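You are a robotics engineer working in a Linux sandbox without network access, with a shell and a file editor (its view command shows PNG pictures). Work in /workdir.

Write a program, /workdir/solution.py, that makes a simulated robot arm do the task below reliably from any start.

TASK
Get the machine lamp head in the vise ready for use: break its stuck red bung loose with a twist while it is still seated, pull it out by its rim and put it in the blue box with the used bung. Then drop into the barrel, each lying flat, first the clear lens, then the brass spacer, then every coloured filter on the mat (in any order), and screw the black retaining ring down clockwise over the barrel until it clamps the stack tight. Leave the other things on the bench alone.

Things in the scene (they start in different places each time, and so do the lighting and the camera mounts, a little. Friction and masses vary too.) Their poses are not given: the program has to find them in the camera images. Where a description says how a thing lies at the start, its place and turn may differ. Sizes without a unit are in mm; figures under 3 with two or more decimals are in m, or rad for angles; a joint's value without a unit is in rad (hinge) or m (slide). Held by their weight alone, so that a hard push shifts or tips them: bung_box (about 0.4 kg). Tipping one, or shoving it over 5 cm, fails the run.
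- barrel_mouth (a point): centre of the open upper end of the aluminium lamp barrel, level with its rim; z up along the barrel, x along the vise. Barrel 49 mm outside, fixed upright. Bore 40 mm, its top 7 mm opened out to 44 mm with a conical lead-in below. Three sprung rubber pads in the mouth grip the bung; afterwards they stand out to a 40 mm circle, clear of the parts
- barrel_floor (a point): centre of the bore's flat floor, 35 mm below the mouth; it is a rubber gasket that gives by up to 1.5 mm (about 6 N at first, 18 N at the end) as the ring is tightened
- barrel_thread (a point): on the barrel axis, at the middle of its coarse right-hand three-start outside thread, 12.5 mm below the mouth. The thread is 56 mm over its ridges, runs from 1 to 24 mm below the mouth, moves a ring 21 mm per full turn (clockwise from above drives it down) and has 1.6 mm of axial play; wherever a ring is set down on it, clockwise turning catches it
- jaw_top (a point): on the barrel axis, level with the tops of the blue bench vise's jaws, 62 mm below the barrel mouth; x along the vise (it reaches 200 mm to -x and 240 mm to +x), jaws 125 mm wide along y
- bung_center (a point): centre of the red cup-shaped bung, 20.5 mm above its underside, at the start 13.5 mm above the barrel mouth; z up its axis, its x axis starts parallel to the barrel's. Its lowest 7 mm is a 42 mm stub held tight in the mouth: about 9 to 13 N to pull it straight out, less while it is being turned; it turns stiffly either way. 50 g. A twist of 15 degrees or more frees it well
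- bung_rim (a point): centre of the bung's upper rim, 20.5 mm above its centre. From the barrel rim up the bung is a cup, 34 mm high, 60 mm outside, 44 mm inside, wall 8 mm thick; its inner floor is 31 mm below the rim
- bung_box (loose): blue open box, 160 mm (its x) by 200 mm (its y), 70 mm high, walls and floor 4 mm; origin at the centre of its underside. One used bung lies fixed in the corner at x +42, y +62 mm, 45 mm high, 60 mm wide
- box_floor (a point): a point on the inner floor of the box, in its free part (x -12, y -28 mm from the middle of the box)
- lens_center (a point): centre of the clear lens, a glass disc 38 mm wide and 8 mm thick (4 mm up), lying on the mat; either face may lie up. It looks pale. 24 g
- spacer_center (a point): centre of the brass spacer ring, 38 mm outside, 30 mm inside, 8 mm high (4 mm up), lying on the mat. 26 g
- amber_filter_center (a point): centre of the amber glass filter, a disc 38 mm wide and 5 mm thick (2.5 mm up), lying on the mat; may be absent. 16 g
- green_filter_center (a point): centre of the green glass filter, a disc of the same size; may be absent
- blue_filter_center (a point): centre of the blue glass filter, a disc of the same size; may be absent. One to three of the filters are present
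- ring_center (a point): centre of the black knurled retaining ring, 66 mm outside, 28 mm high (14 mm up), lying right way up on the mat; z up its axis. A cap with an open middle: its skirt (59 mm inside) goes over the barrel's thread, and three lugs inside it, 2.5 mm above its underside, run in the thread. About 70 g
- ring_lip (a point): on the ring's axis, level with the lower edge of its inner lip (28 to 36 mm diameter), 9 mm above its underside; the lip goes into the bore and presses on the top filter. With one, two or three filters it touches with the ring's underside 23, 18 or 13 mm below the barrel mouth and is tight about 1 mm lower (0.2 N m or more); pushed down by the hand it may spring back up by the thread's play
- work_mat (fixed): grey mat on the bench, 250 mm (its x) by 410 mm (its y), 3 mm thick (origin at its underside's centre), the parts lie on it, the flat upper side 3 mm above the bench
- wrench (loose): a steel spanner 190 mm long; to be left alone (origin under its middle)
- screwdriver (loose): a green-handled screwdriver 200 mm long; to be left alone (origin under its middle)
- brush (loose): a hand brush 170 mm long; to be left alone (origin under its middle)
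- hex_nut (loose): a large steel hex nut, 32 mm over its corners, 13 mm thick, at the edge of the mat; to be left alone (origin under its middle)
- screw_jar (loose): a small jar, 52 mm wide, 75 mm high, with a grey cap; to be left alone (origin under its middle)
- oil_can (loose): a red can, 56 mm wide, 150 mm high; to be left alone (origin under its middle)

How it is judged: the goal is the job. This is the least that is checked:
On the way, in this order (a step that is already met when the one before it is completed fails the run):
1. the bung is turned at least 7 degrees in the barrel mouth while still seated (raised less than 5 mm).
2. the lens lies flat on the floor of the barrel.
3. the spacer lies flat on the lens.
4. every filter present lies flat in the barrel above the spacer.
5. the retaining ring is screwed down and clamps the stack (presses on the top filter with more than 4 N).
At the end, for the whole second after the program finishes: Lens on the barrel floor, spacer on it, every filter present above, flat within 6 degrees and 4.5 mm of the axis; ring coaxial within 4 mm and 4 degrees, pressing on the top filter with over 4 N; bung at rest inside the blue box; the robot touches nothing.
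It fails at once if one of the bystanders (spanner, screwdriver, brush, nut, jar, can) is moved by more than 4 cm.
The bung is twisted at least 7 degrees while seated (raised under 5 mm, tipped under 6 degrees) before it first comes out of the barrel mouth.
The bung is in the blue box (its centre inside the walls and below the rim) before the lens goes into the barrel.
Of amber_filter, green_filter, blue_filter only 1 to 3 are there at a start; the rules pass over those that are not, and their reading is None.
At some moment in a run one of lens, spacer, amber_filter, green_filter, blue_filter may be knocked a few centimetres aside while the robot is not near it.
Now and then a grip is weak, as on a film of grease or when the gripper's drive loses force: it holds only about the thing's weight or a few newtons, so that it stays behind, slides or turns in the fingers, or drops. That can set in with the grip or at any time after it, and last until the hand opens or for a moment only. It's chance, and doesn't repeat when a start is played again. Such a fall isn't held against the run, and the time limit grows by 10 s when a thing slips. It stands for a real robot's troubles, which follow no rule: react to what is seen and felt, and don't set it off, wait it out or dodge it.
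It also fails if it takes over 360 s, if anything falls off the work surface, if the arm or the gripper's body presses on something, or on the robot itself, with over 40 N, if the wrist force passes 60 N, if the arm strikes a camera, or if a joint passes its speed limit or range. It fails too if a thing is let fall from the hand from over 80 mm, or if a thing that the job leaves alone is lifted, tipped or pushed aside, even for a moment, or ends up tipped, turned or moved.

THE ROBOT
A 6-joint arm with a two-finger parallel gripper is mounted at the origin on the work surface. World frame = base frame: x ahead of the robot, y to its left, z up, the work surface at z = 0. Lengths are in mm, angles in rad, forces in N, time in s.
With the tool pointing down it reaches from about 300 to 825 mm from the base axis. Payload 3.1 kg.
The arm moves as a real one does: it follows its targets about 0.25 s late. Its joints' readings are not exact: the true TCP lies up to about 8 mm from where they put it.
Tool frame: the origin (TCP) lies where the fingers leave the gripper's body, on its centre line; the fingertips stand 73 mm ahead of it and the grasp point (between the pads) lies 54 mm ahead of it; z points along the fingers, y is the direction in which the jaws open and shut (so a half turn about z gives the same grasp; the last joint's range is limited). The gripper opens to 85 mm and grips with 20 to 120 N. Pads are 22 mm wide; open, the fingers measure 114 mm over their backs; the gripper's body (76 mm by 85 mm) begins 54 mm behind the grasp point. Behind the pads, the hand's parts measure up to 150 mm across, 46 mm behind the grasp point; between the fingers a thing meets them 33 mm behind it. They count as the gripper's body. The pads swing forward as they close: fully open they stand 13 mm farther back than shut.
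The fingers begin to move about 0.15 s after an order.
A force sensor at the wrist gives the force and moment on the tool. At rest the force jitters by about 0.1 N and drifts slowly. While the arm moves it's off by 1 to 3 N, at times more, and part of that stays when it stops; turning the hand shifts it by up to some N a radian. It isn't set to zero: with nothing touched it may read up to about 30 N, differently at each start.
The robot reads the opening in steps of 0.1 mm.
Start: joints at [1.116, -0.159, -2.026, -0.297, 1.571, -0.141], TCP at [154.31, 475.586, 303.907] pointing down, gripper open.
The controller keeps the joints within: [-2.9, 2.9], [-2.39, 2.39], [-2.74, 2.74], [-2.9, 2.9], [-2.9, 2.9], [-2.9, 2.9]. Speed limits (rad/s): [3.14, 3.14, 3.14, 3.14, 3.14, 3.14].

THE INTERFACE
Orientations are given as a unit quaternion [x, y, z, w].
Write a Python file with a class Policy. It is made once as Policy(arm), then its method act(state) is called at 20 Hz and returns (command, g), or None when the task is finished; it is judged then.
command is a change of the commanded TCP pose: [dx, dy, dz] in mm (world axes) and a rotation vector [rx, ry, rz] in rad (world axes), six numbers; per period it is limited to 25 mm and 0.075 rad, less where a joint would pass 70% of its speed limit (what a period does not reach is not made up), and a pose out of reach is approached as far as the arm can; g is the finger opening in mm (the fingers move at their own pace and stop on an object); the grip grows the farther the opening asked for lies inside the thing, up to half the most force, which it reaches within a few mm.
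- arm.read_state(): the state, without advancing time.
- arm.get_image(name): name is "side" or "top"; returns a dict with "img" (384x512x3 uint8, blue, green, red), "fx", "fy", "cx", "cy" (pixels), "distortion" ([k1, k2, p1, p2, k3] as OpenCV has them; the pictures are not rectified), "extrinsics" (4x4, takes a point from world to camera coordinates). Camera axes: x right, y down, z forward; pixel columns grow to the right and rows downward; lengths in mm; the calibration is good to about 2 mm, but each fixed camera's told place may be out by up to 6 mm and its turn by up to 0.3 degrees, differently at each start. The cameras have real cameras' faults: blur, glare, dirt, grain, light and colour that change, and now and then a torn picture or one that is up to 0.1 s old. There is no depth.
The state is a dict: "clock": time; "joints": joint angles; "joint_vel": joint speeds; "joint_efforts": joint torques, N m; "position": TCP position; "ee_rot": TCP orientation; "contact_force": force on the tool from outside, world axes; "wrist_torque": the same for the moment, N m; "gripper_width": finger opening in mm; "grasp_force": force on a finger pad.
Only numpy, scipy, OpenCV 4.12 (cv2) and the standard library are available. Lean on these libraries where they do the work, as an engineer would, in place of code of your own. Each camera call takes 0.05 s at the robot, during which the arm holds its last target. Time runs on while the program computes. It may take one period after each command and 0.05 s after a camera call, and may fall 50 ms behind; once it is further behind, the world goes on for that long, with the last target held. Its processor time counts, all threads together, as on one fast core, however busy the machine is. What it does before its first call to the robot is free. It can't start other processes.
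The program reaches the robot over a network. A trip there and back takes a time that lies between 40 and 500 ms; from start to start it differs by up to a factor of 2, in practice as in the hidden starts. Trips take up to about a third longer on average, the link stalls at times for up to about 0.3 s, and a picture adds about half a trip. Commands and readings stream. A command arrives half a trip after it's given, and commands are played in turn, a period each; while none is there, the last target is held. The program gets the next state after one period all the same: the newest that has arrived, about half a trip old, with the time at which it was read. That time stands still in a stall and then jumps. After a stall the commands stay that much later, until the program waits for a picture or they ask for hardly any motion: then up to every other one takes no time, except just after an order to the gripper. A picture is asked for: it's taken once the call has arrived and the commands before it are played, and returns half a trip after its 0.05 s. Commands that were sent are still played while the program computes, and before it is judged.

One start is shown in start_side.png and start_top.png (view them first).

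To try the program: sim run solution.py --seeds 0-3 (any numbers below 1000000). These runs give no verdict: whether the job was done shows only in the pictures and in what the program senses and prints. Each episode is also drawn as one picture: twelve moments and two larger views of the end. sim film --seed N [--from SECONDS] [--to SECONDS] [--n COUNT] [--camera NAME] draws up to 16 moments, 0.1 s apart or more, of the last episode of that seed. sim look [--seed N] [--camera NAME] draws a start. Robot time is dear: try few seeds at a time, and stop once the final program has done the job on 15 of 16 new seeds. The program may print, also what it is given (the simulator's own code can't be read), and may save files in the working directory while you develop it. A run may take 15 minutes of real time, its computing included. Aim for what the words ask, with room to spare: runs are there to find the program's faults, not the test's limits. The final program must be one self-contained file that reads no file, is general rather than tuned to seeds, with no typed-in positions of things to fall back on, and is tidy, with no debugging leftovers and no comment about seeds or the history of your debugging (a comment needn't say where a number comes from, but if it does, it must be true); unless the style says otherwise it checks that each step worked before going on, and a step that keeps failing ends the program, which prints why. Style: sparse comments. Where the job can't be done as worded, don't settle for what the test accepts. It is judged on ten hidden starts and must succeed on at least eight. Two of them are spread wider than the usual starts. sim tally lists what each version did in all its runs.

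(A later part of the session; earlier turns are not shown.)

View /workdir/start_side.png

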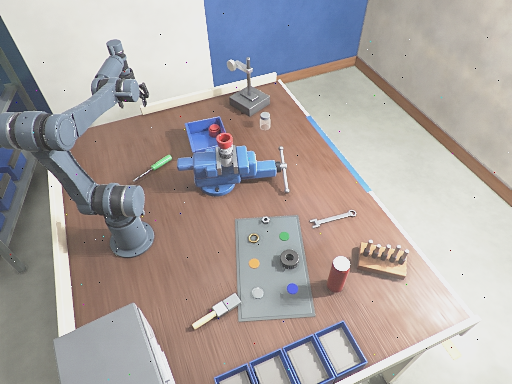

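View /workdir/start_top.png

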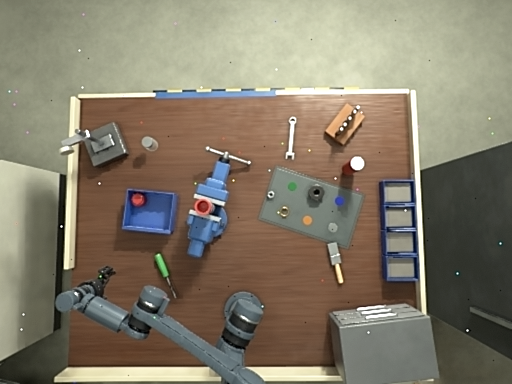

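```bash
cd /workdir; cat > exp1.py <<'E'
import numpy as np, pickle
from scipy.spatial.transform import Rotation as R
def down(yaw): return R.from_euler('z',yaw)*R.from_euler('x',np.pi)
class Policy:
    def __init__(s, arm):
        s.arm=arm; s.log=[]; s.gen=s.run(); s.g=85; s.tag=''; s.ims=[]
    def act(s, st):
        s.st=st
        try: c=next(s.gen)
        except StopIteration:
            pickle.dump((s.log,s.ims),open('data/e1.pkl','wb')); return None
        s.log.append(dict(st,cp=s.p.copy(),cy=s.yaw,g=s.g,tag=s.tag))
        return c,s.g
    def step(s,p,yaw):
        r=down(yaw); c=np.r_[p-s.p,(r*s.r.inv()).as_rotvec()]; s.p=np.array(p,float); s.r=r; s.yaw=yaw; return c
    def move(s,p,yaw,T):
        p0,y0=s.p.copy(),s.yaw; n=int(T*20)
        for i in range(1,n+1):
            u=i/n;u=u*u*(3-2*u)
            yield s.step(p0+(np.array(p)-p0)*u,y0+(yaw-y0)*u)
    def wait(s,T):
        for i in range(int(T*20)): yield np.zeros(6)
    def snap(s):
        s.ims.append((s.st,[s.arm.get_image(c) for c in('top','side')]))
    def run(s):
        s.p=s.st['position'].copy(); s.r=R.from_quat(s.st['ee_rot']); m=s.r.as_matrix(); s.yaw=np.arctan2(m[1,0],m[0,0])
        s.r=down(s.yaw)
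        s.tag='w0';yield from s.wait(.5)
        s.tag='up';yield from s.move([250,420,420],s.yaw,1.2)
        s.tag='m1';yield from s.move([545,-242,420],0,3)
        s.tag='w1';yield from s.wait(1.5)
        s.tag='m2';yield from s.move([545,-242,110],0,1.5)
        s.tag='w2';yield from s.wait(1.5)
        s.snap()
        s.tag='g';s.g=38;yield from s.wait(1.5)
        s.snap()
        s.tag='rot';yield from s.move(s.p,1.57,1.2)
        s.tag='w3';yield from s.wait(1.2)
        s.tag='m3';yield from s.move([545,-242,90],1.57,.6)
        s.tag='w4';yield from s.wait(1)
        f0=s.st['contact_force'][2]
        s.tag='touch'
        for i in range(200):
            if s.st['contact_force'][2]-f0>4: break
            yield s.step(s.p-[0,0,.2],s.yaw)
        s.tag='w5';yield from s.wait(1.5)
        s.tag='back'
        for i in range(30): yield s.step(s.p+[0,0,.2],s.yaw)
        s.tag='w6';yield from s.wait(1)
        s.tag='lat'
        for d in([.1,0,0],[-.1,0,0],[0,.1,0],[0,-.1,0]):
            for i in range(20): yield s.step(s.p+d,s.yaw)
            yield from s.wait(.6)
E
sim run exp1.py --seeds 0; python3 -c "
import pickle,numpy as np
from scipy.spatial.transform import Rotation as R
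np.set_printoptions(precision=2,suppress=True,linewidth=200)
L,ims=pickle.load(open('data/e1.pkl','rb'))
for i,l in enumerate(L):
    if i%5==0 or (l['tag'] in('touch','w5','back') and i%2==0):
        m=R.from_quat(l['ee_rot']).as_matrix()
        print(i,l['tag'],'%.2f'%l['clock'],l['cp'],l['position']-l['cp'],m[:2,2]*1000,'%.3f q6 %.2f q1 %.2f'%(np.arctan2(m[1,0],m[0,0])-l['cy'],l['joints'][5],l['joints'][0]),l['contact_force'],l['wrist_torque'],'%.1f'%l['gripper_width'])
import cv2
cv2.imwrite('/tmp/a.png',cv2.resize(np.vstack([np.hstack([i['img'] for i in x[1]]) for x in ims]),None,fx=1.6,fy=1.6))
"
```

View /tmp/a.png

```text
seed 0: ran (33.52 s)
  peaks (forces smoothed over 0.04 s; joint_speed as a share of its limit): {'wrist_N': 28.68, 'joint_speed': 0.46}
seed 0 drawn, picture: /workdir/pics/film_17_0.png
1 run
0 w0 0.00 [152.5  473.13 298.64] [0. 0. 0.] [ -9.24 -11.44] 0.000 q6 -0.14 q1 1.12 [ 2.4   4.61 -7.73] [ 0.12 -0.15 -0.05] 85.4
5 w0 0.18 [152.5  473.13 298.64] [-0.   -0.01  0.03] [ -9.21 -11.39] -0.000 q6 -0.14 q1 1.12 [ 2.45  4.74 -7.68] [ 0.13 -0.14 -0.05] 85.4
10 up 0.43 [152.99 472.86 299.25] [-0.49  0.26 -0.56] [ -9.19 -11.35] -0.000 q6 -0.14 q1 1.12 [ 2.43  4.55 -7.72] [ 0.11 -0.15 -0.05] 85.0
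15 up 0.68 [167.73 464.83 317.6 ] [-15.23   8.29 -18.92] [ -9.19 -11.36] -0.000 q6 -0.14 q1 1.12 [ 2.35  4.48 -7.66] [ 0.11 -0.15 -0.05] 85.0
20 up 0.93 [195.17 449.88 351.75] [-40.94  22.85 -47.53] [-6.58 -6.71] 0.004 q6 -0.15 q1 1.11 [ 2.06  4.43 -8.94] [ 0.12 -0.15 -0.06] 85.0
25 up 1.18 [224.72 433.78 388.54] [-51.03  30.88 -59.96] [-2.23 -1.53] 0.002 q6 -0.19 q1 1.07 [ 2.32  4.07 -7.82] [ 0.12 -0.13 -0.04] 85.0
30 up 1.43 [245.81 422.28 414.79] [-43.73  27.68 -51.46] [-1.89 -0.73] 0.001 q6 -0.25 q1 1.01 [ 2.88  3.65 -8.36] [ 0.11 -0.13 -0.05] 85.0
35 m1 1.69 [250.96 417.84 420.  ] [-20.94  16.95 -21.67] [-1.4  0.1] 0.005 q6 -0.32 q1 0.94 [ 2.62  4.18 -8.13] [ 0.11 -0.15 -0.06] 85.0
40 m1 1.93 [261.11 395.07 420.  ] [-13.13  29.4   -0.87] [0.19 0.83] 0.044 q6 -0.35 q1 0.90 [ 3.42  4.71 -7.07] [ 0.11 -0.14 -0.05] 85.0
45 m1 2.19 [280.68 351.15 420.  ] [-24.04  63.01   6.11] [1.6  2.24] 0.111 q6 -0.37 q1 0.87 [ 1.73  5.12 -8.28] [ 0.13 -0.13 -0.05] 85.0
50 m1 2.44 [307.63 290.68 420.  ] [-42.1   98.09   7.39] [2.07 2.84] 0.185 q6 -0.37 q1 0.82 [ 1.21  6.81 -9.17] [ 0.17 -0.04 -0.05] 85.0
55 m1 2.69 [339.9  218.26 420.  ] [-51.89 123.18   7.8 ] [2.88 2.82] 0.232 q6 -0.39 q1 0.71 [ 1.81  5.07 -8.03] [ 0.11 -0.11 -0.05] 85.0
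60 m1 2.94 [375.45 138.48 420.  ] [-58.47 140.71   8.1 ] [3.97 2.75] 0.265 q6 -0.43 q1 0.55 [ 3.84  5.93 -8.23] [ 0.11 -0.13 -0.05] 85.0
65 m1 3.18 [412.23  55.95 420.  ] [-62.7  152.94   8.13] [4.97 2.15] 0.287 q6 -0.49 q1 0.37 [ 2.54  3.9  -8.53] [ 0.09 -0.12 -0.04] 85.0
70 m1 3.43 [448.19 -24.75 420.  ] [-64.1  154.53   7.38] [3.61 0.78] 0.288 q6 -0.55 q1 0.15 [ 2.64  4.71 -4.36] [ 0.08 -0.11 -0.05] 85.0
75 m1 3.68 [481.28 -99.01 420.  ] [-61.95 148.21   3.79] [-5.47  0.49] 0.274 q6 -0.60 q1 -0.05 [ 3.1   3.62 -7.17] [ 0.07 -0.12 -0.04] 85.0
80 m1 3.93 [ 509.46 -162.24  420.  ] [-54.87 133.12   4.21] [-5.84  1.51] 0.244 q6 -0.61 q1 -0.22 [ 2.22  4.98 -9.22] [ 0.06 -0.12 -0.04] 85.0
85 m1 4.17 [ 530.67 -209.83  420.  ] [-45.14 111.21   4.53] [-6.09  2.38] 0.206 q6 -0.61 q1 -0.34 [ 3.37  1.96 -7.26] [ 0.05 -0.12 -0.03] 85.0
90 m1 4.43 [ 542.86 -237.2   420.  ] [-29.94  75.38   4.52] [-6.29  3.16] 0.138 q6 -0.58 q1 -0.44 [ 2.19  3.79 -7.89] [ 0.04 -0.12 -0.04] 85.0
95 w1 4.68 [ 545. -242.  420.] [-14.65  31.53   4.2 ] [-6.73  3.09] 0.056 q6 -0.56 q1 -0.50 [ 2.72  0.85 -6.99] [ 0.01 -0.1  -0.04] 85.0
100 w1 4.93 [ 545. -242.  420.] [-3.02  8.17  4.99] [-4.73 -2.77] 0.012 q6 -0.54 q1 -0.53 [ 4.    4.21 -7.42] [ 0.04 -0.09 -0.03] 85.0
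105 w1 5.17 [ 545. -242.  420.] [0.85 3.5  5.14] [-1.64 -0.95] 0.003 q6 -0.53 q1 -0.53 [ 3.06  3.12 -7.96] [ 0.04 -0.08 -0.02] 85.0
110 w1 5.44 [ 545. -242.  420.] [1.67 2.68 5.22] [-0.51 -0.31] 0.001 q6 -0.53 q1 -0.53 [ 3.06  3.86 -7.59] [ 0.06 -0.07 -0.01] 85.0
115 w1 5.67 [ 545. -242.  420.] [1.78 2.51 5.25] [-0.2  -0.11] 0.000 q6 -0.53 q1 -0.53 [ 3.38  3.82 -7.67] [ 0.06 -0.08 -0.01] 85.0
120 w1 5.94 [ 545. -242.  420.] [1.8  2.46 5.26] [-0.07 -0.03] -0.000 q6 -0.53 q1 -0.53 [ 3.24  3.84 -7.83] [ 0.07 -0.08 -0.02] 85.0
125 m2 6.17 [ 545.   -242.    416.05] [1.81 2.44 9.22] [-0.02 -0.02] -0.000 q6 -0.53 q1 -0.53 [ 3.22  3.8  -7.76] [ 0.05 -0.09 -0.02] 85.0
130 m2 6.43 [ 545.   -242.    377.24] [ 1.9   2.4  48.13] [ 0.49 -0.3 ] -0.000 q6 -0.53 q1 -0.53 [ 2.94  3.78 -7.97] [ 0.04 -0.06 -0.01] 85.0
135 m2 6.68 [ 545.   -242.    310.88] [  2.77   1.86 103.57] [ 4.56 -2.7 ] -0.000 q6 -0.53 q1 -0.53 [ 4.8   3.36 -6.88] [ 0.05 -0.07 -0.03] 85.0
140 m2 6.94 [ 545.   -242.    234.18] [  3.6    1.43 134.53] [ 4.73 -2.77] -0.000 q6 -0.53 q1 -0.53 [ 3.35  4.15 -6.45] [ 0.07 -0.07 -0.01] 85.0
145 m2 7.19 [ 545.   -242.    164.38] [  4.73   0.77 136.53] [ 4.03 -2.36] -0.000 q6 -0.53 q1 -0.53 [ 3.02  4.24 -5.7 ] [ 0.07 -0.08 -0.02] 85.0
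150 m2 7.43 [ 545.   -242.    118.68] [  5.11   0.52 110.17] [ 3.14 -1.85] -0.000 q6 -0.53 q1 -0.53 [ 2.62  5.26 -7.64] [ 0.06 -0.1  -0.02] 85.0
155 w2 7.69 [ 545. -242.  110.] [ 4.47  0.88 52.69] [ 2.06 -1.22] -0.000 q6 -0.53 q1 -0.53 [ 1.97  4.16 -7.44] [ 0.06 -0.1  -0.01] 85.0
160 w2 7.93 [ 545. -242.  110.] [ 3.39  1.5  17.16] [ 1.38 -0.82] -0.000 q6 -0.53 q1 -0.53 [ 3.08  5.13 -7.38] [ 0.06 -0.09 -0.02] 85.0
165 w2 8.18 [ 545. -242.  110.] [2.44 2.09 7.69] [ 1.34 -0.79] -0.000 q6 -0.53 q1 -0.53 [ 3.22  3.97 -7.67] [ 0.04 -0.07 -0.01] 85.0
170 w2 8.44 [ 545. -242.  110.] [2.02 2.34 5.85] [ 0.65 -0.39] -0.000 q6 -0.53 q1 -0.53 [ 3.04  3.65 -7.57] [ 0.06 -0.08 -0.02] 85.0
175 w2 8.68 [ 545. -242.  110.] [1.88 2.43 5.43] [ 0.23 -0.14] -0.000 q6 -0.53 q1 -0.53 [ 3.28  3.66 -7.71] [ 0.06 -0.09 -0.02] 85.0
180 w2 8.93 [ 545. -242.  110.] [1.83 2.45 5.3 ] [ 0.04 -0.04] -0.000 q6 -0.53 q1 -0.53 [ 3.14  3.73 -7.64] [ 0.05 -0.1  -0.01] 85.0
185 g 9.76 [ 545. -242.  110.] [1.82 2.45 5.28] [ 0.01 -0.02] -0.000 q6 -0.53 q1 -0.53 [ 3.28  3.6  -7.56] [ 0.06 -0.08 -0.02] 85.0
190 g 10.01 [ 545. -242.  110.] [1.83 2.45 5.29] [ 0.05 -0.04] -0.000 q6 -0.53 q1 -0.53 [ 3.28  3.72 -7.7 ] [ 0.05 -0.08 -0.01] 82.7
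195 g 10.24 [ 545. -242.  110.] [1.82 2.45 5.28] [ 0.02 -0.01] -0.000 q6 -0.53 q1 -0.53 [ 3.22  3.76 -7.44] [ 0.04 -0.09 -0.01] 49.8
200 g 10.50 [ 545. -242.  110.] [1.82 2.45 5.28] [ 0.02 -0.01] -0.000 q6 -0.53 q1 -0.53 [ 3.37  3.74 -7.42] [ 0.05 -0.09 -0.02] 38.0
205 g 10.74 [ 545. -242.  110.] [1.82 2.45 5.27] [ 0.01 -0.  ] -0.000 q6 -0.53 q1 -0.53 [ 3.39  3.59 -7.5 ] [ 0.07 -0.1  -0.02] 38.0
210 g 11.00 [ 545. -242.  110.] [1.82 2.45 5.28] [ 0.02 -0.01] -0.000 q6 -0.53 q1 -0.53 [ 3.44  3.77 -7.67] [ 0.07 -0.09 -0.01] 38.0
215 rot 11.76 [ 545. -242.  110.] [1.81 2.45 5.27] [-0.02 -0.01] -0.031 q6 -0.53 q1 -0.53 [ 3.28  3.77 -7.6 ] [ 0.05 -0.09 -0.01] 38.0
220 rot 12.02 [ 545. -242.  110.] [1.81 2.46 5.26] [-0.02  0.01] -0.322 q6 -0.53 q1 -0.53 [ 3.34  3.51 -7.93] [ 0.04 -0.09 -0.03] 38.0
225 rot 12.27 [ 545. -242.  110.] [1.82 2.45 5.28] [ 0.02 -0.02] -0.658 q6 -0.66 q1 -0.53 [ 3.06  4.41 -7.87] [ 0.06 -0.09 -0.03] 38.0
230 rot 12.51 [ 545. -242.  110.] [1.82 2.45 5.28] [ 0.01 -0.01] -0.827 q6 -0.95 q1 -0.53 [ 2.53  5.76 -8.33] [ 0.07 -0.12 -0.04] 38.0
235 rot 12.78 [ 545. -242.  110.] [1.82 2.45 5.28] [ 0.01 -0.01] -0.741 q6 -1.33 q1 -0.53 [ 2.76  4.69 -8.4 ] [ 0.09 -0.14 -0.04] 38.0
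240 w3 13.03 [ 545. -242.  110.] [1.81 2.45 5.27] [ 0.01 -0.01] -0.421 q6 -1.68 q1 -0.53 [ 3.08  3.38 -7.72] [ 0.11 -0.14 -0.05] 38.0
245 w3 13.27 [ 545. -242.  110.] [1.82 2.46 5.27] [-0.   -0.01] -0.234 q6 -1.87 q1 -0.53 [ 1.82  5.22 -7.82] [ 0.11 -0.13 -0.05] 38.0
250 w3 13.51 [ 545. -242.  110.] [1.82 2.45 5.27] [ 0.01 -0.01] -0.189 q6 -1.91 q1 -0.53 [ 2.17  4.95 -7.67] [ 0.13 -0.14 -0.04] 38.0
255 w3 13.75 [ 545. -242.  110.] [1.82 2.46 5.27] [ 0.01 -0.01] -0.181 q6 -1.92 q1 -0.53 [ 2.18  4.69 -7.6 ] [ 0.13 -0.13 -0.05] 38.0
260 w3 14.03 [ 545. -242.  110.] [1.82 2.45 5.27] [-0.   -0.01] -0.180 q6 -1.92 q1 -0.53 [ 2.27  4.67 -7.64] [ 0.12 -0.13 -0.05] 38.0
265 m3 14.26 [ 545.   -242.    104.81] [ 1.81  2.45 10.45] [-0. -0.] -0.180 q6 -1.92 q1 -0.53 [ 2.25  4.65 -7.68] [ 0.13 -0.13 -0.05] 38.0
270 m3 14.52 [ 545.   -242.     93.12] [ 2.02  2.34 21.32] [ 0.63 -0.37] -0.179 q6 -1.92 q1 -0.53 [ 2.33  4.96 -7.27] [ 0.13 -0.13 -0.04] 38.0
275 w4 14.77 [ 545. -242.   90.] [ 1.79  2.48 16.2 ] [-0.21  0.12] -0.179 q6 -1.92 q1 -0.53 [ 2.35  4.95 -6.89] [ 0.12 -0.14 -0.04] 38.0
280 w4 15.01 [ 545. -242.   90.] [1.72 2.51 7.88] [-0.55  0.33] -0.179 q6 -1.92 q1 -0.53 [ 1.92  4.36 -7.97] [ 0.12 -0.14 -0.05] 38.0
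285 w4 15.27 [ 545. -242.   90.] [1.84 2.44 5.72] [ 0.08 -0.04] -0.179 q6 -1.92 q1 -0.53 [ 2.3   4.62 -7.59] [ 0.13 -0.13 -0.05] 38.0
290 w4 15.52 [ 545. -242.   90.] [1.84 2.44 5.38] [ 0.1  -0.07] -0.179 q6 -1.92 q1 -0.53 [ 2.09  4.5  -7.58] [ 0.13 -0.13 -0.06] 38.0
294 touch 15.72 [ 545.  -242.    89.8] [1.82 2.45 5.5 ] [ 0.04 -0.04] -0.179 q6 -1.92 q1 -0.53 [ 2.29  4.56 -7.58] [ 0.12 -0.15 -0.04] 38.0
295 touch 15.78 [ 545.  -242.    89.6] [1.82 2.45 5.69] [ 0.04 -0.02] -0.179 q6 -1.92 q1 -0.53 [ 2.25  4.65 -7.73] [ 0.12 -0.15 -0.05] 38.0
296 touch 15.82 [ 545.  -242.    89.4] [1.82 2.45 5.89] [ 0.03 -0.03] -0.179 q6 -1.92 q1 -0.53 [ 2.26  4.57 -7.53] [ 0.13 -0.14 -0.04] 38.0
298 touch 15.93 [ 545. -242.   89.] [1.82 2.46 6.28] [ 0.02 -0.01] -0.179 q6 -1.92 q1 -0.53 [ 2.29  4.65 -7.72] [ 0.13 -0.14 -0.05] 38.0
300 touch 16.02 [ 545.  -242.    88.6] [1.83 2.45 6.65] [ 0.05 -0.02] -0.179 q6 -1.92 q1 -0.53 [ 2.23  4.62 -7.6 ] [ 0.13 -0.15 -0.04] 38.0
302 touch 16.12 [ 545.  -242.    88.2] [1.84 2.44 6.88] [ 0.06 -0.04] -0.179 q6 -1.92 q1 -0.53 [ 2.4   4.66 -7.57] [ 0.13 -0.15 -0.07] 38.0
304 touch 16.22 [ 545.  -242.    87.8] [1.85 2.43 7.  ] [ 0.09 -0.06] -0.179 q6 -1.92 q1 -0.53 [ 2.3   4.56 -7.62] [ 0.14 -0.14 -0.06] 38.0
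305 touch 16.27 [ 545.  -242.    87.6] [1.86 2.43 7.04] [ 0.11 -0.07] -0.179 q6 -1.92 q1 -0.53 [ 2.34  4.41 -7.54] [ 0.12 -0.14 -0.05] 38.0
306 touch 16.31 [ 545.  -242.    87.4] [1.87 2.42 7.1 ] [ 0.13 -0.07] -0.179 q6 -1.92 q1 -0.53 [ 2.25  4.39 -7.54] [ 0.12 -0.14 -0.05] 38.0
308 touch 16.40 [ 545. -242.   87.] [1.9  2.4  7.19] [ 0.17 -0.11] -0.179 q6 -1.92 q1 -0.53 [ 1.94  4.47 -7.51] [ 0.13 -0.14 -0.06] 38.0
310 touch 16.51 [ 545.  -242.    86.6] [1.92 2.39 7.2 ] [ 0.24 -0.14] -0.179 q6 -1.92 q1 -0.53 [ 2.32  4.83 -7.55] [ 0.13 -0.14 -0.05] 38.0
312 touch 16.62 [ 545.  -242.    86.2] [1.95 2.36 7.22] [ 0.31 -0.19] -0.179 q6 -1.92 q1 -0.53 [ 2.27  4.61 -7.68] [ 0.13 -0.14 -0.05] 38.0
314 touch 16.72 [ 545.  -242.    85.8] [1.66 2.56 6.9 ] [-0.43  0.25] -0.179 q6 -1.92 q1 -0.53 [ 2.13  5.22 -7.75] [ 0.13 -0.13 -0.05] 38.0
315 touch 16.75 [ 545.  -242.    85.6] [1.63 2.56 6.93] [-0.51  0.29] -0.179 q6 -1.92 q1 -0.53 [ 2.12  4.84 -7.67] [ 0.14 -0.14 -0.05] 38.0
316 touch 16.82 [ 545.  -242.    85.4] [1.68 2.54 6.97] [-0.31  0.18] -0.179 q6 -1.92 q1 -0.53 [ 2.44  4.79 -7.56] [ 0.11 -0.15 -0.05] 38.0
318 touch 16.93 [ 545. -242.   85.] [1.7  2.53 6.98] [-0.27  0.16] -0.179 q6 -1.92 q1 -0.53 [ 2.51  4.61 -7.7 ] [ 0.11 -0.16 -0.05] 38.0
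320 touch 17.02 [ 545.  -242.    84.6] [1.72 2.5  7.04] [-0.23  0.13] -0.179 q6 -1.92 q1 -0.53 [ 2.33  4.6  -7.56] [ 0.11 -0.14 -0.06] 38.0
322 touch 17.11 [ 545.  -242.    84.2] [1.74 2.49 7.11] [-0.18  0.08] -0.179 q6 -1.92 q1 -0.53 [ 2.3   4.78 -7.19] [ 0.13 -0.15 -0.04] 38.0
324 touch 17.23 [ 545.  -242.    83.8] [1.77 2.48 7.07] [-0.1   0.06] -0.179 q6 -1.92 q1 -0.53 [ 2.36  4.54 -7.68] [ 0.13 -0.14 -0.05] 38.0
325 touch 17.25 [ 545.  -242.    83.6] [1.77 2.48 7.18] [-0.1   0.05] -0.179 q6 -1.92 q1 -0.53 [ 2.09  4.66 -7.51] [ 0.13 -0.14 -0.05] 38.0
326 touch 17.32 [ 545.  -242.    83.4] [1.79 2.47 7.13] [-0.06  0.02] -0.179 q6 -1.92 q1 -0.53 [ 2.3   4.62 -7.64] [ 0.12 -0.15 -0.05] 38.0
328 touch 17.41 [ 545. -242.   83.] [1.81 2.46 7.19] [-0.01  0.  ] -0.179 q6 -1.92 q1 -0.53 [ 2.36  4.63 -7.84] [ 0.12 -0.14 -0.06] 38.0
330 touch 17.52 [ 545.  -242.    82.6] [1.83 2.45 7.18] [ 0.04 -0.03] -0.179 q6 -1.92 q1 -0.53 [ 2.3   4.77 -7.9 ] [ 0.12 -0.14 -0.06] 38.0
332 touch 17.62 [ 545.  -242.    82.2] [1.85 2.43 7.2 ] [ 0.09 -0.05] -0.179 q6 -1.92 q1 -0.53 [ 2.33  4.77 -7.85] [ 0.12 -0.15 -0.05] 38.0
334 touch 17.71 [ 545.  -242.    81.8] [1.88 2.42 7.26] [ 0.13 -0.09] -0.179 q6 -1.92 q1 -0.53 [ 1.88  4.53 -7.78] [ 0.14 -0.14 -0.04] 38.0
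335 touch 17.77 [ 545.  -242.    81.6] [1.89 2.41 7.24] [ 0.17 -0.1 ] -0.179 q6 -1.92 q1 -0.53 [ 2.03  4.66 -7.81] [ 0.13 -0.13 -0.04] 38.0
336 touch 17.82 [ 545.  -242.    81.4] [1.9  2.41 7.25] [ 0.19 -0.11] -0.179 q6 -1.92 q1 -0.53 [ 2.17  4.56 -7.62] [ 0.12 -0.14 -0.04] 38.0
338 touch 17.91 [ 545. -242.   81.] [1.92 2.39 7.31] [ 0.24 -0.14] -0.179 q6 -1.92 q1 -0.53 [ 2.21  4.9  -7.8 ] [ 0.12 -0.14 -0.06] 38.0
340 touch 18.02 [ 545.  -242.    80.6] [1.95 2.38 7.27] [ 0.29 -0.18] -0.179 q6 -1.92 q1 -0.53 [ 2.21  4.7  -7.58] [ 0.12 -0.15 -0.05] 38.0
342 touch 18.12 [ 545.  -242.    80.2] [1.96 2.37 7.28] [ 0.31 -0.19] -0.179 q6 -1.92 q1 -0.53 [ 2.28  4.74 -7.64] [ 0.13 -0.14 -0.05] 38.0
344 touch 18.23 [ 545.  -242.    79.8] [1.77 2.49 7.08] [-0.07  0.05] -0.179 q6 -1.92 q1 -0.53 [ 2.08  4.17 -7.68] [ 0.14 -0.13 -0.03] 38.0
345 touch 18.27 [ 545.  -242.    79.6] [1.63 2.57 6.93] [-0.5   0.29] -0.179 q6 -1.92 q1 -0.53 [ 2.13  4.66 -7.92] [ 0.12 -0.13 -0.05] 38.0
346 touch 18.32 [ 545.  -242.    79.4] [1.64 2.55 6.95] [-0.43  0.25] -0.179 q6 -1.92 q1 -0.53 [ 2.35  4.59 -7.59] [ 0.11 -0.15 -0.05] 38.0
348 touch 18.40 [ 545. -242.   79.] [1.67 2.54 7.06] [-0.32  0.19] -0.179 q6 -1.92 q1 -0.53 [ 2.4   4.69 -7.57] [ 0.12 -0.14 -0.04] 38.0
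350 touch 18.52 [ 545.  -242.    78.6] [1.69 2.52 7.02] [-0.28  0.16] -0.179 q6 -1.92 q1 -0.53 [ 2.21  4.58 -7.59] [ 0.14 -0.14 -0.05] 38.0
352 touch 18.62 [ 545.  -242.    78.2] [1.71 2.52 7.05] [-0.23  0.13] -0.179 q6 -1.92 q1 -0.53 [ 2.22  4.81 -7.47] [ 0.14 -0.15 -0.05] 38.0
354 touch 18.72 [ 545.  -242.    77.8] [1.72 2.51 7.05] [-0.21  0.13] -0.179 q6 -1.92 q1 -0.53 [ 2.34  4.73 -7.55] [ 0.12 -0.15 -0.05] 38.0
355 touch 18.77 [ 545.  -242.    77.6] [1.73 2.5  7.07] [-0.18  0.11] -0.179 q6 -1.92 q1 -0.53 [ 2.13  4.58 -7.54] [ 0.13 -0.14 -0.05] 38.0
356 touch 18.82 [ 545.  -242.    77.4] [1.74 2.5  7.04] [-0.17  0.09] -0.179 q6 -1.92 q1 -0.53 [ 2.28  5.   -7.63] [ 0.13 -0.14 -0.05] 38.0
358 touch 18.92 [ 545. -242.   77.] [1.76 2.49 7.09] [-0.13  0.08] -0.179 q6 -1.92 q1 -0.53 [ 2.45  4.73 -7.66] [ 0.1  -0.14 -0.06] 38.0
360 touch 19.00 [ 545.  -242.    76.6] [1.76 2.48 7.17] [-0.11  0.05] -0.179 q6 -1.92 q1 -0.53 [ 2.22  4.29 -7.67] [ 0.11 -0.14 -0.05] 38.0
362 touch 19.11 [ 545.  -242.    76.2] [1.78 2.47 7.16] [-0.07  0.04] -0.179 q6 -1.92 q1 -0.53 [ 2.26  4.44 -7.54] [ 0.12 -0.15 -0.05] 38.0
364 touch 19.22 [ 545.  -242.    75.8] [1.79 2.47 7.14] [-0.05  0.03] -0.179 q6 -1.92 q1 -0.53 [ 2.18  4.82 -7.43] [ 0.14 -0.15 -0.06] 38.0
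365 touch 19.27 [ 545.  -242.    75.6] [1.8  2.46 7.14] [-0.04  0.02] -0.179 q6 -1.92 q1 -0.53 [ 2.07  4.73 -7.71] [ 0.12 -0.14 -0.06] 38.0
366 touch 19.31 [ 545.  -242.    75.4] [1.81 2.46 7.18] [-0.02  0.  ] -0.179 q6 -1.92 q1 -0.53 [ 2.14  4.65 -7.67] [ 0.12 -0.14 -0.06] 38.0
368 touch 19.42 [ 545. -242.   75.] [1.82 2.46 7.16] [ 0.01 -0.01] -0.179 q6 -1.92 q1 -0.53 [ 2.27  4.64 -7.67] [ 0.12 -0.14 -0.05] 38.0
370 touch 19.51 [ 545.  -242.    74.6] [1.83 2.45 7.21] [ 0.03 -0.01] -0.179 q6 -1.92 q1 -0.53 [ 2.36  4.56 -7.55] [ 0.13 -0.14 -0.05] 38.0
372 touch 19.62 [ 545.  -242.    74.2] [1.84 2.44 7.19] [ 0.06 -0.04] -0.179 q6 -1.92 q1 -0.53 [ 2.46  4.86 -7.61] [ 0.12 -0.14 -0.05] 38.0
374 touch 19.72 [ 545.  -242.    73.8] [1.85 2.44 7.2 ] [ 0.08 -0.05] -0.179 q6 -1.92 q1 -0.53 [ 2.14  4.71 -7.42] [ 0.12 -0.14 -0.06] 38.0
375 touch 19.77 [ 545.  -242.    73.6] [1.86 2.43 7.2 ] [ 0.09 -0.06] -0.179 q6 -1.92 q1 -0.53 [ 2.39  4.67 -7.48] [ 0.13 -0.14 -0.05] 38.0
376 touch 19.81 [ 545.  -242.    73.4] [1.86 2.43 7.25] [ 0.12 -0.07] -0.179 q6 -1.92 q1 -0.53 [ 2.44  4.7  -7.67] [ 0.13 -0.15 -0.05] 38.0
378 touch 19.93 [ 545. -242.   73.] [1.87 2.42 7.19] [ 0.13 -0.09] -0.179 q6 -1.92 q1 -0.53 [ 2.27  4.63 -7.46] [ 0.13 -0.14 -0.04] 38.0
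380 touch 20.02 [ 545.  -242.    72.6] [1.88 2.41 7.2 ] [ 0.14 -0.09] -0.179 q6 -1.92 q1 -0.53 [ 2.22  4.71 -7.53] [ 0.12 -0.14 -0.05] 38.0
382 touch 20.12 [ 545.  -242.    72.2] [1.89 2.41 7.24] [ 0.16 -0.1 ] -0.179 q6 -1.92 q1 -0.53 [ 2.33  4.69 -7.5 ] [ 0.14 -0.14 -0.05] 38.0
384 touch 20.22 [ 545.  -242.    71.8] [1.89 2.4  7.25] [ 0.18 -0.11] -0.179 q6 -1.92 q1 -0.53 [ 2.12  4.69 -7.47] [ 0.14 -0.15 -0.05] 38.0
385 touch 20.27 [ 545.  -242.    71.6] [1.9  2.4  7.25] [ 0.19 -0.12] -0.179 q6 -1.92 q1 -0.53 [ 2.34  4.6  -7.57] [ 0.13 -0.14 -0.06] 38.0
386 touch 20.32 [ 545.  -242.    71.4] [1.9  2.4  7.26] [ 0.2  -0.13] -0.179 q6 -1.92 q1 -0.53 [ 2.43  4.72 -7.57] [ 0.13 -0.15 -0.04] 38.0
388 touch 20.41 [ 545. -242.   71.] [1.9  2.4  7.29] [ 0.2  -0.13] -0.179 q6 -1.92 q1 -0.53 [ 2.23  4.87 -7.53] [ 0.12 -0.14 -0.04] 38.0
390 touch 20.52 [ 545.  -242.    70.6] [1.91 2.39 7.27] [ 0.22 -0.14] -0.179 q6 -1.92 q1 -0.53 [ 2.18  4.58 -7.55] [ 0.13 -0.13 -0.05] 38.0
392 touch 20.62 [ 545.  -242.    70.2] [1.92 2.39 7.28] [ 0.25 -0.15] -0.179 q6 -1.92 q1 -0.53 [ 2.53  4.7  -7.74] [ 0.11 -0.15 -0.05] 38.0
394 touch 20.73 [ 545.  -242.    69.8] [1.93 2.39 7.25] [ 0.27 -0.15] -0.179 q6 -1.92 q1 -0.53 [ 2.2   4.75 -7.92] [ 0.12 -0.16 -0.04] 38.0
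395 touch 20.77 [ 545.  -242.    69.6] [1.93 2.38 7.29] [ 0.27 -0.17] -0.179 q6 -1.92 q1 -0.53 [ 2.15  4.74 -7.65] [ 0.14 -0.15 -0.05] 38.0
396 touch 20.82 [ 545.  -242.    69.4] [1.78 2.47 7.18] [ 0.03 -0.03] -0.179 q6 -1.92 q1 -0.53 [ 2.07  4.62 -7.65] [ 0.13 -0.13 -0.04] 38.0
398 touch 20.91 [ 545. -242.   69.] [1.59 2.57 6.93] [-0.56  0.31] -0.179 q6 -1.92 q1 -0.53 [ 2.26  4.63 -7.82] [ 0.12 -0.14 -0.05] 38.0
400 touch 21.02 [ 545.  -242.    68.6] [1.62 2.56 6.95] [-0.43  0.24] -0.179 q6 -1.92 q1 -0.53 [ 2.14  4.78 -7.57] [ 0.13 -0.14 -0.05] 38.0
402 touch 21.11 [ 545.  -242.    68.2] [1.63 2.58 7.  ] [-0.4   0.23] -0.179 q6 -1.92 q1 -0.53 [ 2.57  4.67 -7.38] [ 0.12 -0.15 -0.05] 38.0
404 touch 21.22 [ 545.  -242.    67.8] [1.63 2.57 6.96] [-0.42  0.24] -0.179 q6 -1.92 q1 -0.53 [ 2.62  4.54 -7.39] [ 0.14 -0.15 -0.04] 38.0
405 touch 21.27 [ 545.  -242.    67.6] [1.63 2.56 6.93] [-0.4   0.23] -0.179 q6 -1.92 q1 -0.53 [ 2.36  4.87 -7.42] [ 0.13 -0.14 -0.04] 38.0
406 touch 21.32 [ 545.  -242.    67.4] [1.63 2.57 6.92] [-0.42  0.24] -0.179 q6 -1.92 q1 -0.53 [ 2.36  4.66 -7.65] [ 0.13 -0.14 -0.05] 38.0
408 touch 21.41 [ 545. -242.   67.] [1.64 2.56 7.01] [-0.38  0.23] -0.179 q6 -1.92 q1 -0.53 [ 2.17  5.12 -7.35] [ 0.12 -0.14 -0.05] 38.0
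410 touch 21.52 [ 545.  -242.    66.6] [1.63 2.55 6.97] [-0.39  0.22] -0.179 q6 -1.92 q1 -0.53 [ 2.16  4.71 -7.53] [ 0.12 -0.14 -0.06] 38.0
412 touch 21.62 [ 545.  -242.    66.2] [1.67 2.55 7.13] [-0.17  0.05] -0.179 q6 -1.92 q1 -0.53 [ 0.45  5.89 -4.96] [ 0.35  0.28 -0.06] 38.0
414 w5 21.71 [ 545.  -242.    66.2] [1.73 2.55 7.09] [ 0.13 -0.35] -0.179 q6 -1.92 q1 -0.53 [-3.09  7.89 -0.36] [ 0.79  1.06 -0.1 ] 38.0
415 w5 21.77 [ 545.  -242.    66.2] [1.79 2.62 7.06] [-0.17 -1.46] -0.179 q6 -1.92 q1 -0.53 [-4.63  8.79  2.03] [ 0.89  1.43 -0.1 ] 38.0
416 w5 21.82 [ 545.  -242.    66.2] [1.82 2.63 7.05] [ 0.03 -1.67] -0.179 q6 -1.92 q1 -0.53 [-6.5   9.25  4.03] [ 1.03  1.87 -0.12] 38.0
418 w5 21.92 [ 545.  -242.    66.2] [1.86 2.57 7.02] [ 0.36 -2.13] -0.182 q6 -1.92 q1 -0.53 [-9.99 10.48  8.16] [ 1.29  2.59 -0.12] 38.0
420 w5 22.02 [ 545.  -242.    66.2] [1.91 2.56 6.99] [ 0.64 -2.42] -0.182 q6 -1.92 q1 -0.53 [-12.67  11.8   11.02] [ 1.58  3.16 -0.15] 38.0
422 w5 22.12 [ 545.  -242.    66.2] [1.93 2.55 6.99] [ 0.82 -2.54] -0.182 q6 -1.92 q1 -0.53 [-13.98  12.44  12.49] [ 1.72  3.44 -0.17] 38.0
424 w5 22.15 [ 545.  -242.    66.2] [1.93 2.55 6.99] [ 0.85 -2.55] -0.182 q6 -1.92 q1 -0.53 [-14.26  12.71  12.58] [ 1.73  3.49 -0.17] 38.0
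425 w5 22.15 [ 545.  -242.    66.2] [1.93 2.55 6.99] [ 0.85 -2.55] -0.182 q6 -1.92 q1 -0.53 [-14.26  12.71  12.58] [ 1.73  3.49 -0.17] 38.0
426 w5 22.15 [ 545.  -242.    66.2] [1.93 2.55 6.99] [ 0.85 -2.55] -0.182 q6 -1.92 q1 -0.53 [-14.26  12.71  12.58] [ 1.73  3.49 -0.17] 38.0
428 w5 22.43 [ 545.  -242.    66.2] [1.95 2.55 6.98] [ 0.94 -2.64] -0.182 q6 -1.92 q1 -0.53 [-14.84  13.12  13.63] [ 1.82  3.67 -0.18] 38.0
430 w5 22.52 [ 545.  -242.    66.2] [1.94 2.55 6.98] [ 0.95 -2.64] -0.182 q6 -1.92 q1 -0.53 [-15.07  13.23  13.64] [ 1.83  3.68 -0.16] 38.0
432 w5 22.61 [ 545.  -242.    66.2] [1.95 2.55 6.98] [ 0.96 -2.65] -0.182 q6 -1.92 q1 -0.53 [-15.18  13.19  13.62] [ 1.83  3.68 -0.18] 38.0
434 w5 22.72 [ 545.  -242.    66.2] [1.94 2.55 6.97] [ 0.94 -2.64] -0.182 q6 -1.92 q1 -0.53 [-15.08  13.11  13.74] [ 1.83  3.68 -0.16] 38.0
435 w5 22.75 [ 545.  -242.    66.2] [1.94 2.55 6.98] [ 0.96 -2.66] -0.182 q6 -1.92 q1 -0.53 [-15.01  13.2   13.57] [ 1.84  3.68 -0.17] 38.0
436 w5 22.81 [ 545.  -242.    66.2] [1.94 2.55 6.98] [ 0.95 -2.64] -0.182 q6 -1.92 q1 -0.53 [-15.21  13.11  13.67] [ 1.84  3.68 -0.16] 38.0
438 w5 22.93 [ 545.  -242.    66.2] [1.95 2.55 6.98] [ 0.96 -2.65] -0.182 q6 -1.92 q1 -0.53 [-15.    13.23  13.74] [ 1.85  3.68 -0.18] 38.0
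440 w5 23.02 [ 545.  -242.    66.2] [1.95 2.55 6.98] [ 0.96 -2.65] -0.182 q6 -1.92 q1 -0.53 [-15.08  13.17  13.75] [ 1.85  3.68 -0.18] 38.0
442 w5 23.12 [ 545.  -242.    66.2] [1.95 2.55 6.98] [ 0.96 -2.65] -0.182 q6 -1.92 q1 -0.53 [-15.01  13.17  13.62] [ 1.83  3.69 -0.16] 38.0
444 back 23.23 [ 545.  -242.    66.6] [1.95 2.55 6.58] [ 0.96 -2.64] -0.182 q6 -1.92 q1 -0.53 [-15.15  13.3   13.64] [ 1.83  3.69 -0.18] 38.0
445 back 23.27 [ 545.  -242.    66.8] [1.95 2.54 6.38] [ 0.97 -2.65] -0.182 q6 -1.92 q1 -0.53 [-15.01  13.15  13.56] [ 1.85  3.7  -0.17] 38.0
446 back 23.31 [ 545. -242.   67.] [1.95 2.55 6.18] [ 0.96 -2.65] -0.182 q6 -1.92 q1 -0.53 [-15.08  13.26  13.64] [ 1.84  3.69 -0.17] 38.0
448 back 23.41 [ 545.  -242.    67.4] [1.95 2.55 5.78] [ 0.95 -2.65] -0.182 q6 -1.92 q1 -0.53 [-15.16  13.17  13.69] [ 1.84  3.68 -0.18] 38.0
450 back 23.52 [ 545.  -242.    67.8] [1.95 2.56 5.38] [ 0.96 -2.64] -0.182 q6 -1.92 q1 -0.53 [-15.16  13.28  13.64] [ 1.84  3.69 -0.17] 38.0
452 back 23.62 [ 545.  -242.    68.2] [1.94 2.55 4.98] [ 0.95 -2.66] -0.182 q6 -1.92 q1 -0.53 [-15.15  13.18  13.61] [ 1.83  3.68 -0.16] 38.0
454 back 23.70 [ 545.  -242.    68.6] [1.95 2.55 4.58] [ 0.96 -2.65] -0.182 q6 -1.92 q1 -0.53 [-15.04  13.12  13.78] [ 1.83  3.69 -0.15] 38.0
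455 back 23.76 [ 545.  -242.    68.8] [1.95 2.55 4.38] [ 0.96 -2.65] -0.182 q6 -1.92 q1 -0.53 [-15.    13.13  13.63] [ 1.85  3.69 -0.16] 38.0
456 back 23.81 [ 545. -242.   69.] [1.95 2.55 4.18] [ 0.96 -2.64] -0.182 q6 -1.92 q1 -0.53 [-15.13  13.17  13.67] [ 1.84  3.69 -0.17] 38.0
458 back 23.93 [ 545.  -242.    69.4] [1.94 2.56 3.77] [ 0.94 -2.63] -0.182 q6 -1.92 q1 -0.53 [-15.05  13.09  13.58] [ 1.83  3.69 -0.17] 38.0
460 back 24.00 [ 545.  -242.    69.8] [1.95 2.55 3.38] [ 0.96 -2.64] -0.182 q6 -1.92 q1 -0.53 [-15.19  13.11  13.63] [ 1.83  3.67 -0.18] 38.0
462 back 24.06 [ 545.  -242.    70.2] [1.94 2.54 2.98] [ 0.96 -2.65] -0.182 q6 -1.92 q1 -0.53 [-15.09  13.11  13.61] [ 1.84  3.69 -0.16] 38.0
464 back 24.06 [ 545.  -242.    70.6] [1.94 2.54 2.58] [ 0.96 -2.65] -0.182 q6 -1.92 q1 -0.53 [-15.09  13.11  13.61] [ 1.84  3.69 -0.16] 38.0
465 back 24.06 [ 545.  -242.    70.8] [1.94 2.54 2.38] [ 0.96 -2.65] -0.182 q6 -1.92 q1 -0.53 [-15.09  13.11  13.61] [ 1.84  3.69 -0.16] 38.0
466 back 24.32 [ 545. -242.   71.] [1.94 2.55 2.17] [ 0.94 -2.64] -0.182 q6 -1.92 q1 -0.53 [-15.04  13.16  13.83] [ 1.83  3.69 -0.16] 38.0
468 back 24.41 [ 545.  -242.    71.4] [1.91 2.55 1.79] [ 0.58 -2.37] -0.182 q6 -1.92 q1 -0.53 [-12.63  11.84  11.77] [ 1.56  3.16 -0.15] 38.0
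470 back 24.52 [ 545.  -242.    71.8] [1.89 2.57 1.39] [ 0.38 -2.22] -0.182 q6 -1.92 q1 -0.53 [-11.07  10.76  10.01] [ 1.39  2.81 -0.13] 38.0
472 back 24.61 [ 545.  -242.    72.2] [1.86 2.57 1.01] [ 0.17 -2.06] -0.182 q6 -1.92 q1 -0.53 [-8.97  9.89  7.86] [ 1.17  2.4  -0.11] 38.0
475 w6 24.77 [ 545.  -242.    72.2] [1.8  2.58 1.04] [-0.31 -1.65] -0.182 q6 -1.92 q1 -0.53 [-5.18  7.5   2.95] [ 0.73  1.53 -0.08] 38.0
480 w6 25.02 [ 545.  -242.    72.2] [1.6  2.61 1.12] [-1.5 -0.4] -0.182 q6 -1.92 q1 -0.53 [ 3.48  3.89 -6.51] [ 0.01 -0.3  -0.05] 38.0
485 w6 25.27 [ 545.  -242.    72.2] [1.51 2.85 3.36] [-1.67  0.73] -0.180 q6 -1.92 q1 -0.53 [ 2.26  4.43 -7.46] [ 0.12 -0.13 -0.05] 38.0
490 w6 25.52 [ 545.  -242.    72.2] [1.65 2.67 4.78] [-0.46  0.22] -0.180 q6 -1.92 q1 -0.53 [ 2.51  4.62 -7.97] [ 0.13 -0.14 -0.05] 38.0
495 lat 25.77 [ 545.3 -242.    72.2] [1.2  2.29 5.04] [-0.39  0.16] -0.180 q6 -1.92 q1 -0.53 [ 2.37  4.7  -7.6 ] [ 0.13 -0.13 -0.05] 38.0
500 lat 26.02 [ 545.8 -242.    72.2] [0.67 2.29 5.03] [-0.52  0.25] -0.180 q6 -1.92 q1 -0.53 [ 2.29  4.66 -7.64] [ 0.12 -0.14 -0.03] 38.0
505 lat 26.27 [ 546.3 -242.    72.2] [0.09 2.33 4.91] [-1.03  0.53] -0.180 q6 -1.92 q1 -0.53 [ 2.27  4.63 -7.68] [ 0.12 -0.16 -0.05] 38.0
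510 lat 26.52 [ 546.8 -242.    72.2] [0.15 2.01 5.49] [-0.14  0.02] -0.180 q6 -1.92 q1 -0.53 [ 2.35  5.08 -7.82] [ 0.12 -0.14 -0.05] 38.0
515 lat 26.76 [ 547.  -242.    72.2] [0.94 1.42 6.54] [ 1.71 -1.08] -0.180 q6 -1.92 q1 -0.53 [ 2.2   4.47 -7.86] [ 0.12 -0.13 -0.04] 38.0
520 lat 26.92 [ 547.  -242.    72.2] [1.33 1.19 6.91] [ 2.22 -1.36] -0.180 q6 -1.92 q1 -0.53 [ 2.24  4.81 -7.88] [ 0.12 -0.14 -0.04] 38.0
525 lat 27.26 [ 546.9 -242.    72.2] [1.9  2.28 5.81] [ 0.75 -0.5 ] -0.179 q6 -1.92 q1 -0.53 [ 2.47  4.82 -7.93] [ 0.13 -0.14 -0.07] 38.0
530 lat 27.50 [ 546.4 -242.    72.2] [2.35 2.5  5.29] [ 0.   -0.07] -0.179 q6 -1.92 q1 -0.53 [ 2.4   4.86 -7.63] [ 0.13 -0.14 -0.05] 38.0
535 lat 27.77 [ 545.9 -242.    72.2] [2.85 2.5  5.28] [-0.01 -0.06] -0.179 q6 -1.92 q1 -0.53 [ 2.42  4.84 -7.64] [ 0.14 -0.14 -0.06] 38.0
540 lat 28.02 [ 545.4 -242.    72.2] [3.34 2.5  5.28] [-0.01 -0.06] -0.179 q6 -1.92 q1 -0.53 [ 2.36  4.74 -7.72] [ 0.13 -0.14 -0.05] 38.0
545 lat 28.27 [ 545.  -242.    72.2] [3.75 2.5  5.29] [-0.   -0.06] -0.179 q6 -1.92 q1 -0.53 [ 2.3   4.81 -7.85] [ 0.12 -0.14 -0.06] 38.0
550 lat 28.42 [ 545.  -242.    72.2] [2.96 2.96 4.4 ] [-1.82  1.  ] -0.179 q6 -1.92 q1 -0.53 [ 1.63  4.69 -7.4 ] [ 0.13 -0.13 -0.05] 38.0
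555 lat 28.77 [ 545.  -242.    72.2] [2.03 3.62 3.95] [-2.15  1.86] -0.179 q6 -1.92 q1 -0.53 [ 2.14  4.41 -7.61] [ 0.13 -0.15 -0.06] 38.0
560 lat 29.02 [ 545.  -241.6   72.2] [1.9  2.38 5.01] [-0.26  0.81] -0.179 q6 -1.92 q1 -0.53 [ 2.5   4.79 -7.38] [ 0.13 -0.14 -0.05] 38.0
565 lat 29.27 [ 545.  -241.1   72.2] [1.82 1.69 5.23] [0.18 0.58] -0.180 q6 -1.92 q1 -0.53 [ 2.32  4.65 -7.66] [ 0.12 -0.15 -0.04] 38.0
570 lat 29.52 [ 545.  -240.6   72.2] [1.69 1.27 5.26] [0.27 0.52] -0.180 q6 -1.92 q1 -0.53 [ 2.21  4.9  -7.7 ] [ 0.11 -0.13 -0.05] 38.0
575 lat 29.77 [ 545.  -240.1   72.2] [1.53 0.85 5.28] [0.3 0.5] -0.180 q6 -1.92 q1 -0.53 [ 2.34  4.77 -7.79] [ 0.14 -0.13 -0.04] 38.0
580 lat 30.02 [ 545.  -240.    72.2] [1.35 0.87 5.27] [0.29 0.5 ] -0.180 q6 -1.92 q1 -0.53 [ 2.29  4.75 -7.82] [ 0.13 -0.15 -0.05] 38.0
585 lat 30.15 [ 545.  -240.    72.2] [1.36 1.13 5.27] [0.29 0.49] -0.181 q6 -1.92 q1 -0.53 [ 2.01  4.52 -7.52] [ 0.12 -0.13 -0.05] 38.0
590 lat 30.52 [ 545.  -240.2   72.2] [1.83 2.65 5.28] [0.3 0.5] -0.179 q6 -1.92 q1 -0.53 [ 2.46  4.59 -7.68] [ 0.12 -0.15 -0.05] 38.0
595 lat 30.77 [ 545.  -240.7   72.2] [1.85 3.23 5.27] [0.3  0.51] -0.179 q6 -1.92 q1 -0.53 [ 2.34  4.61 -7.68] [ 0.12 -0.14 -0.05] 38.0
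600 lat 31.02 [ 545.  -241.2   72.2] [1.81 3.66 5.27] [-0.04 -0.05] -0.179 q6 -1.92 q1 -0.53 [ 2.4   4.73 -7.66] [ 0.13 -0.14 -0.06] 38.0
605 lat 31.27 [ 545.  -241.7   72.2] [1.81 4.16 5.27] [-0.03 -0.05] -0.179 q6 -1.92 q1 -0.53 [ 2.46  4.69 -7.72] [ 0.13 -0.14 -0.05] 38.0
610 lat 31.52 [ 545.  -242.    72.2] [1.81 4.45 5.28] [-0.02 -0.05] -0.179 q6 -1.92 q1 -0.53 [ 2.4   4.62 -7.63] [ 0.13 -0.14 -0.05] 38.0
615 lat 31.77 [ 545.  -242.    72.2] [1.51 3.78 5.27] [-0.04 -0.06] -0.179 q6 -1.92 q1 -0.53 [ 2.48  4.77 -7.6 ] [ 0.13 -0.14 -0.06] 38.0
620 lat 32.01 [ 545.  -242.    72.2] [1.63 2.76 5.78] [ 1.01 -0.67] -0.179 q6 -1.92 q1 -0.53 [ 2.08  4.93 -7.36] [ 0.12 -0.14 -0.04] 38.0
```

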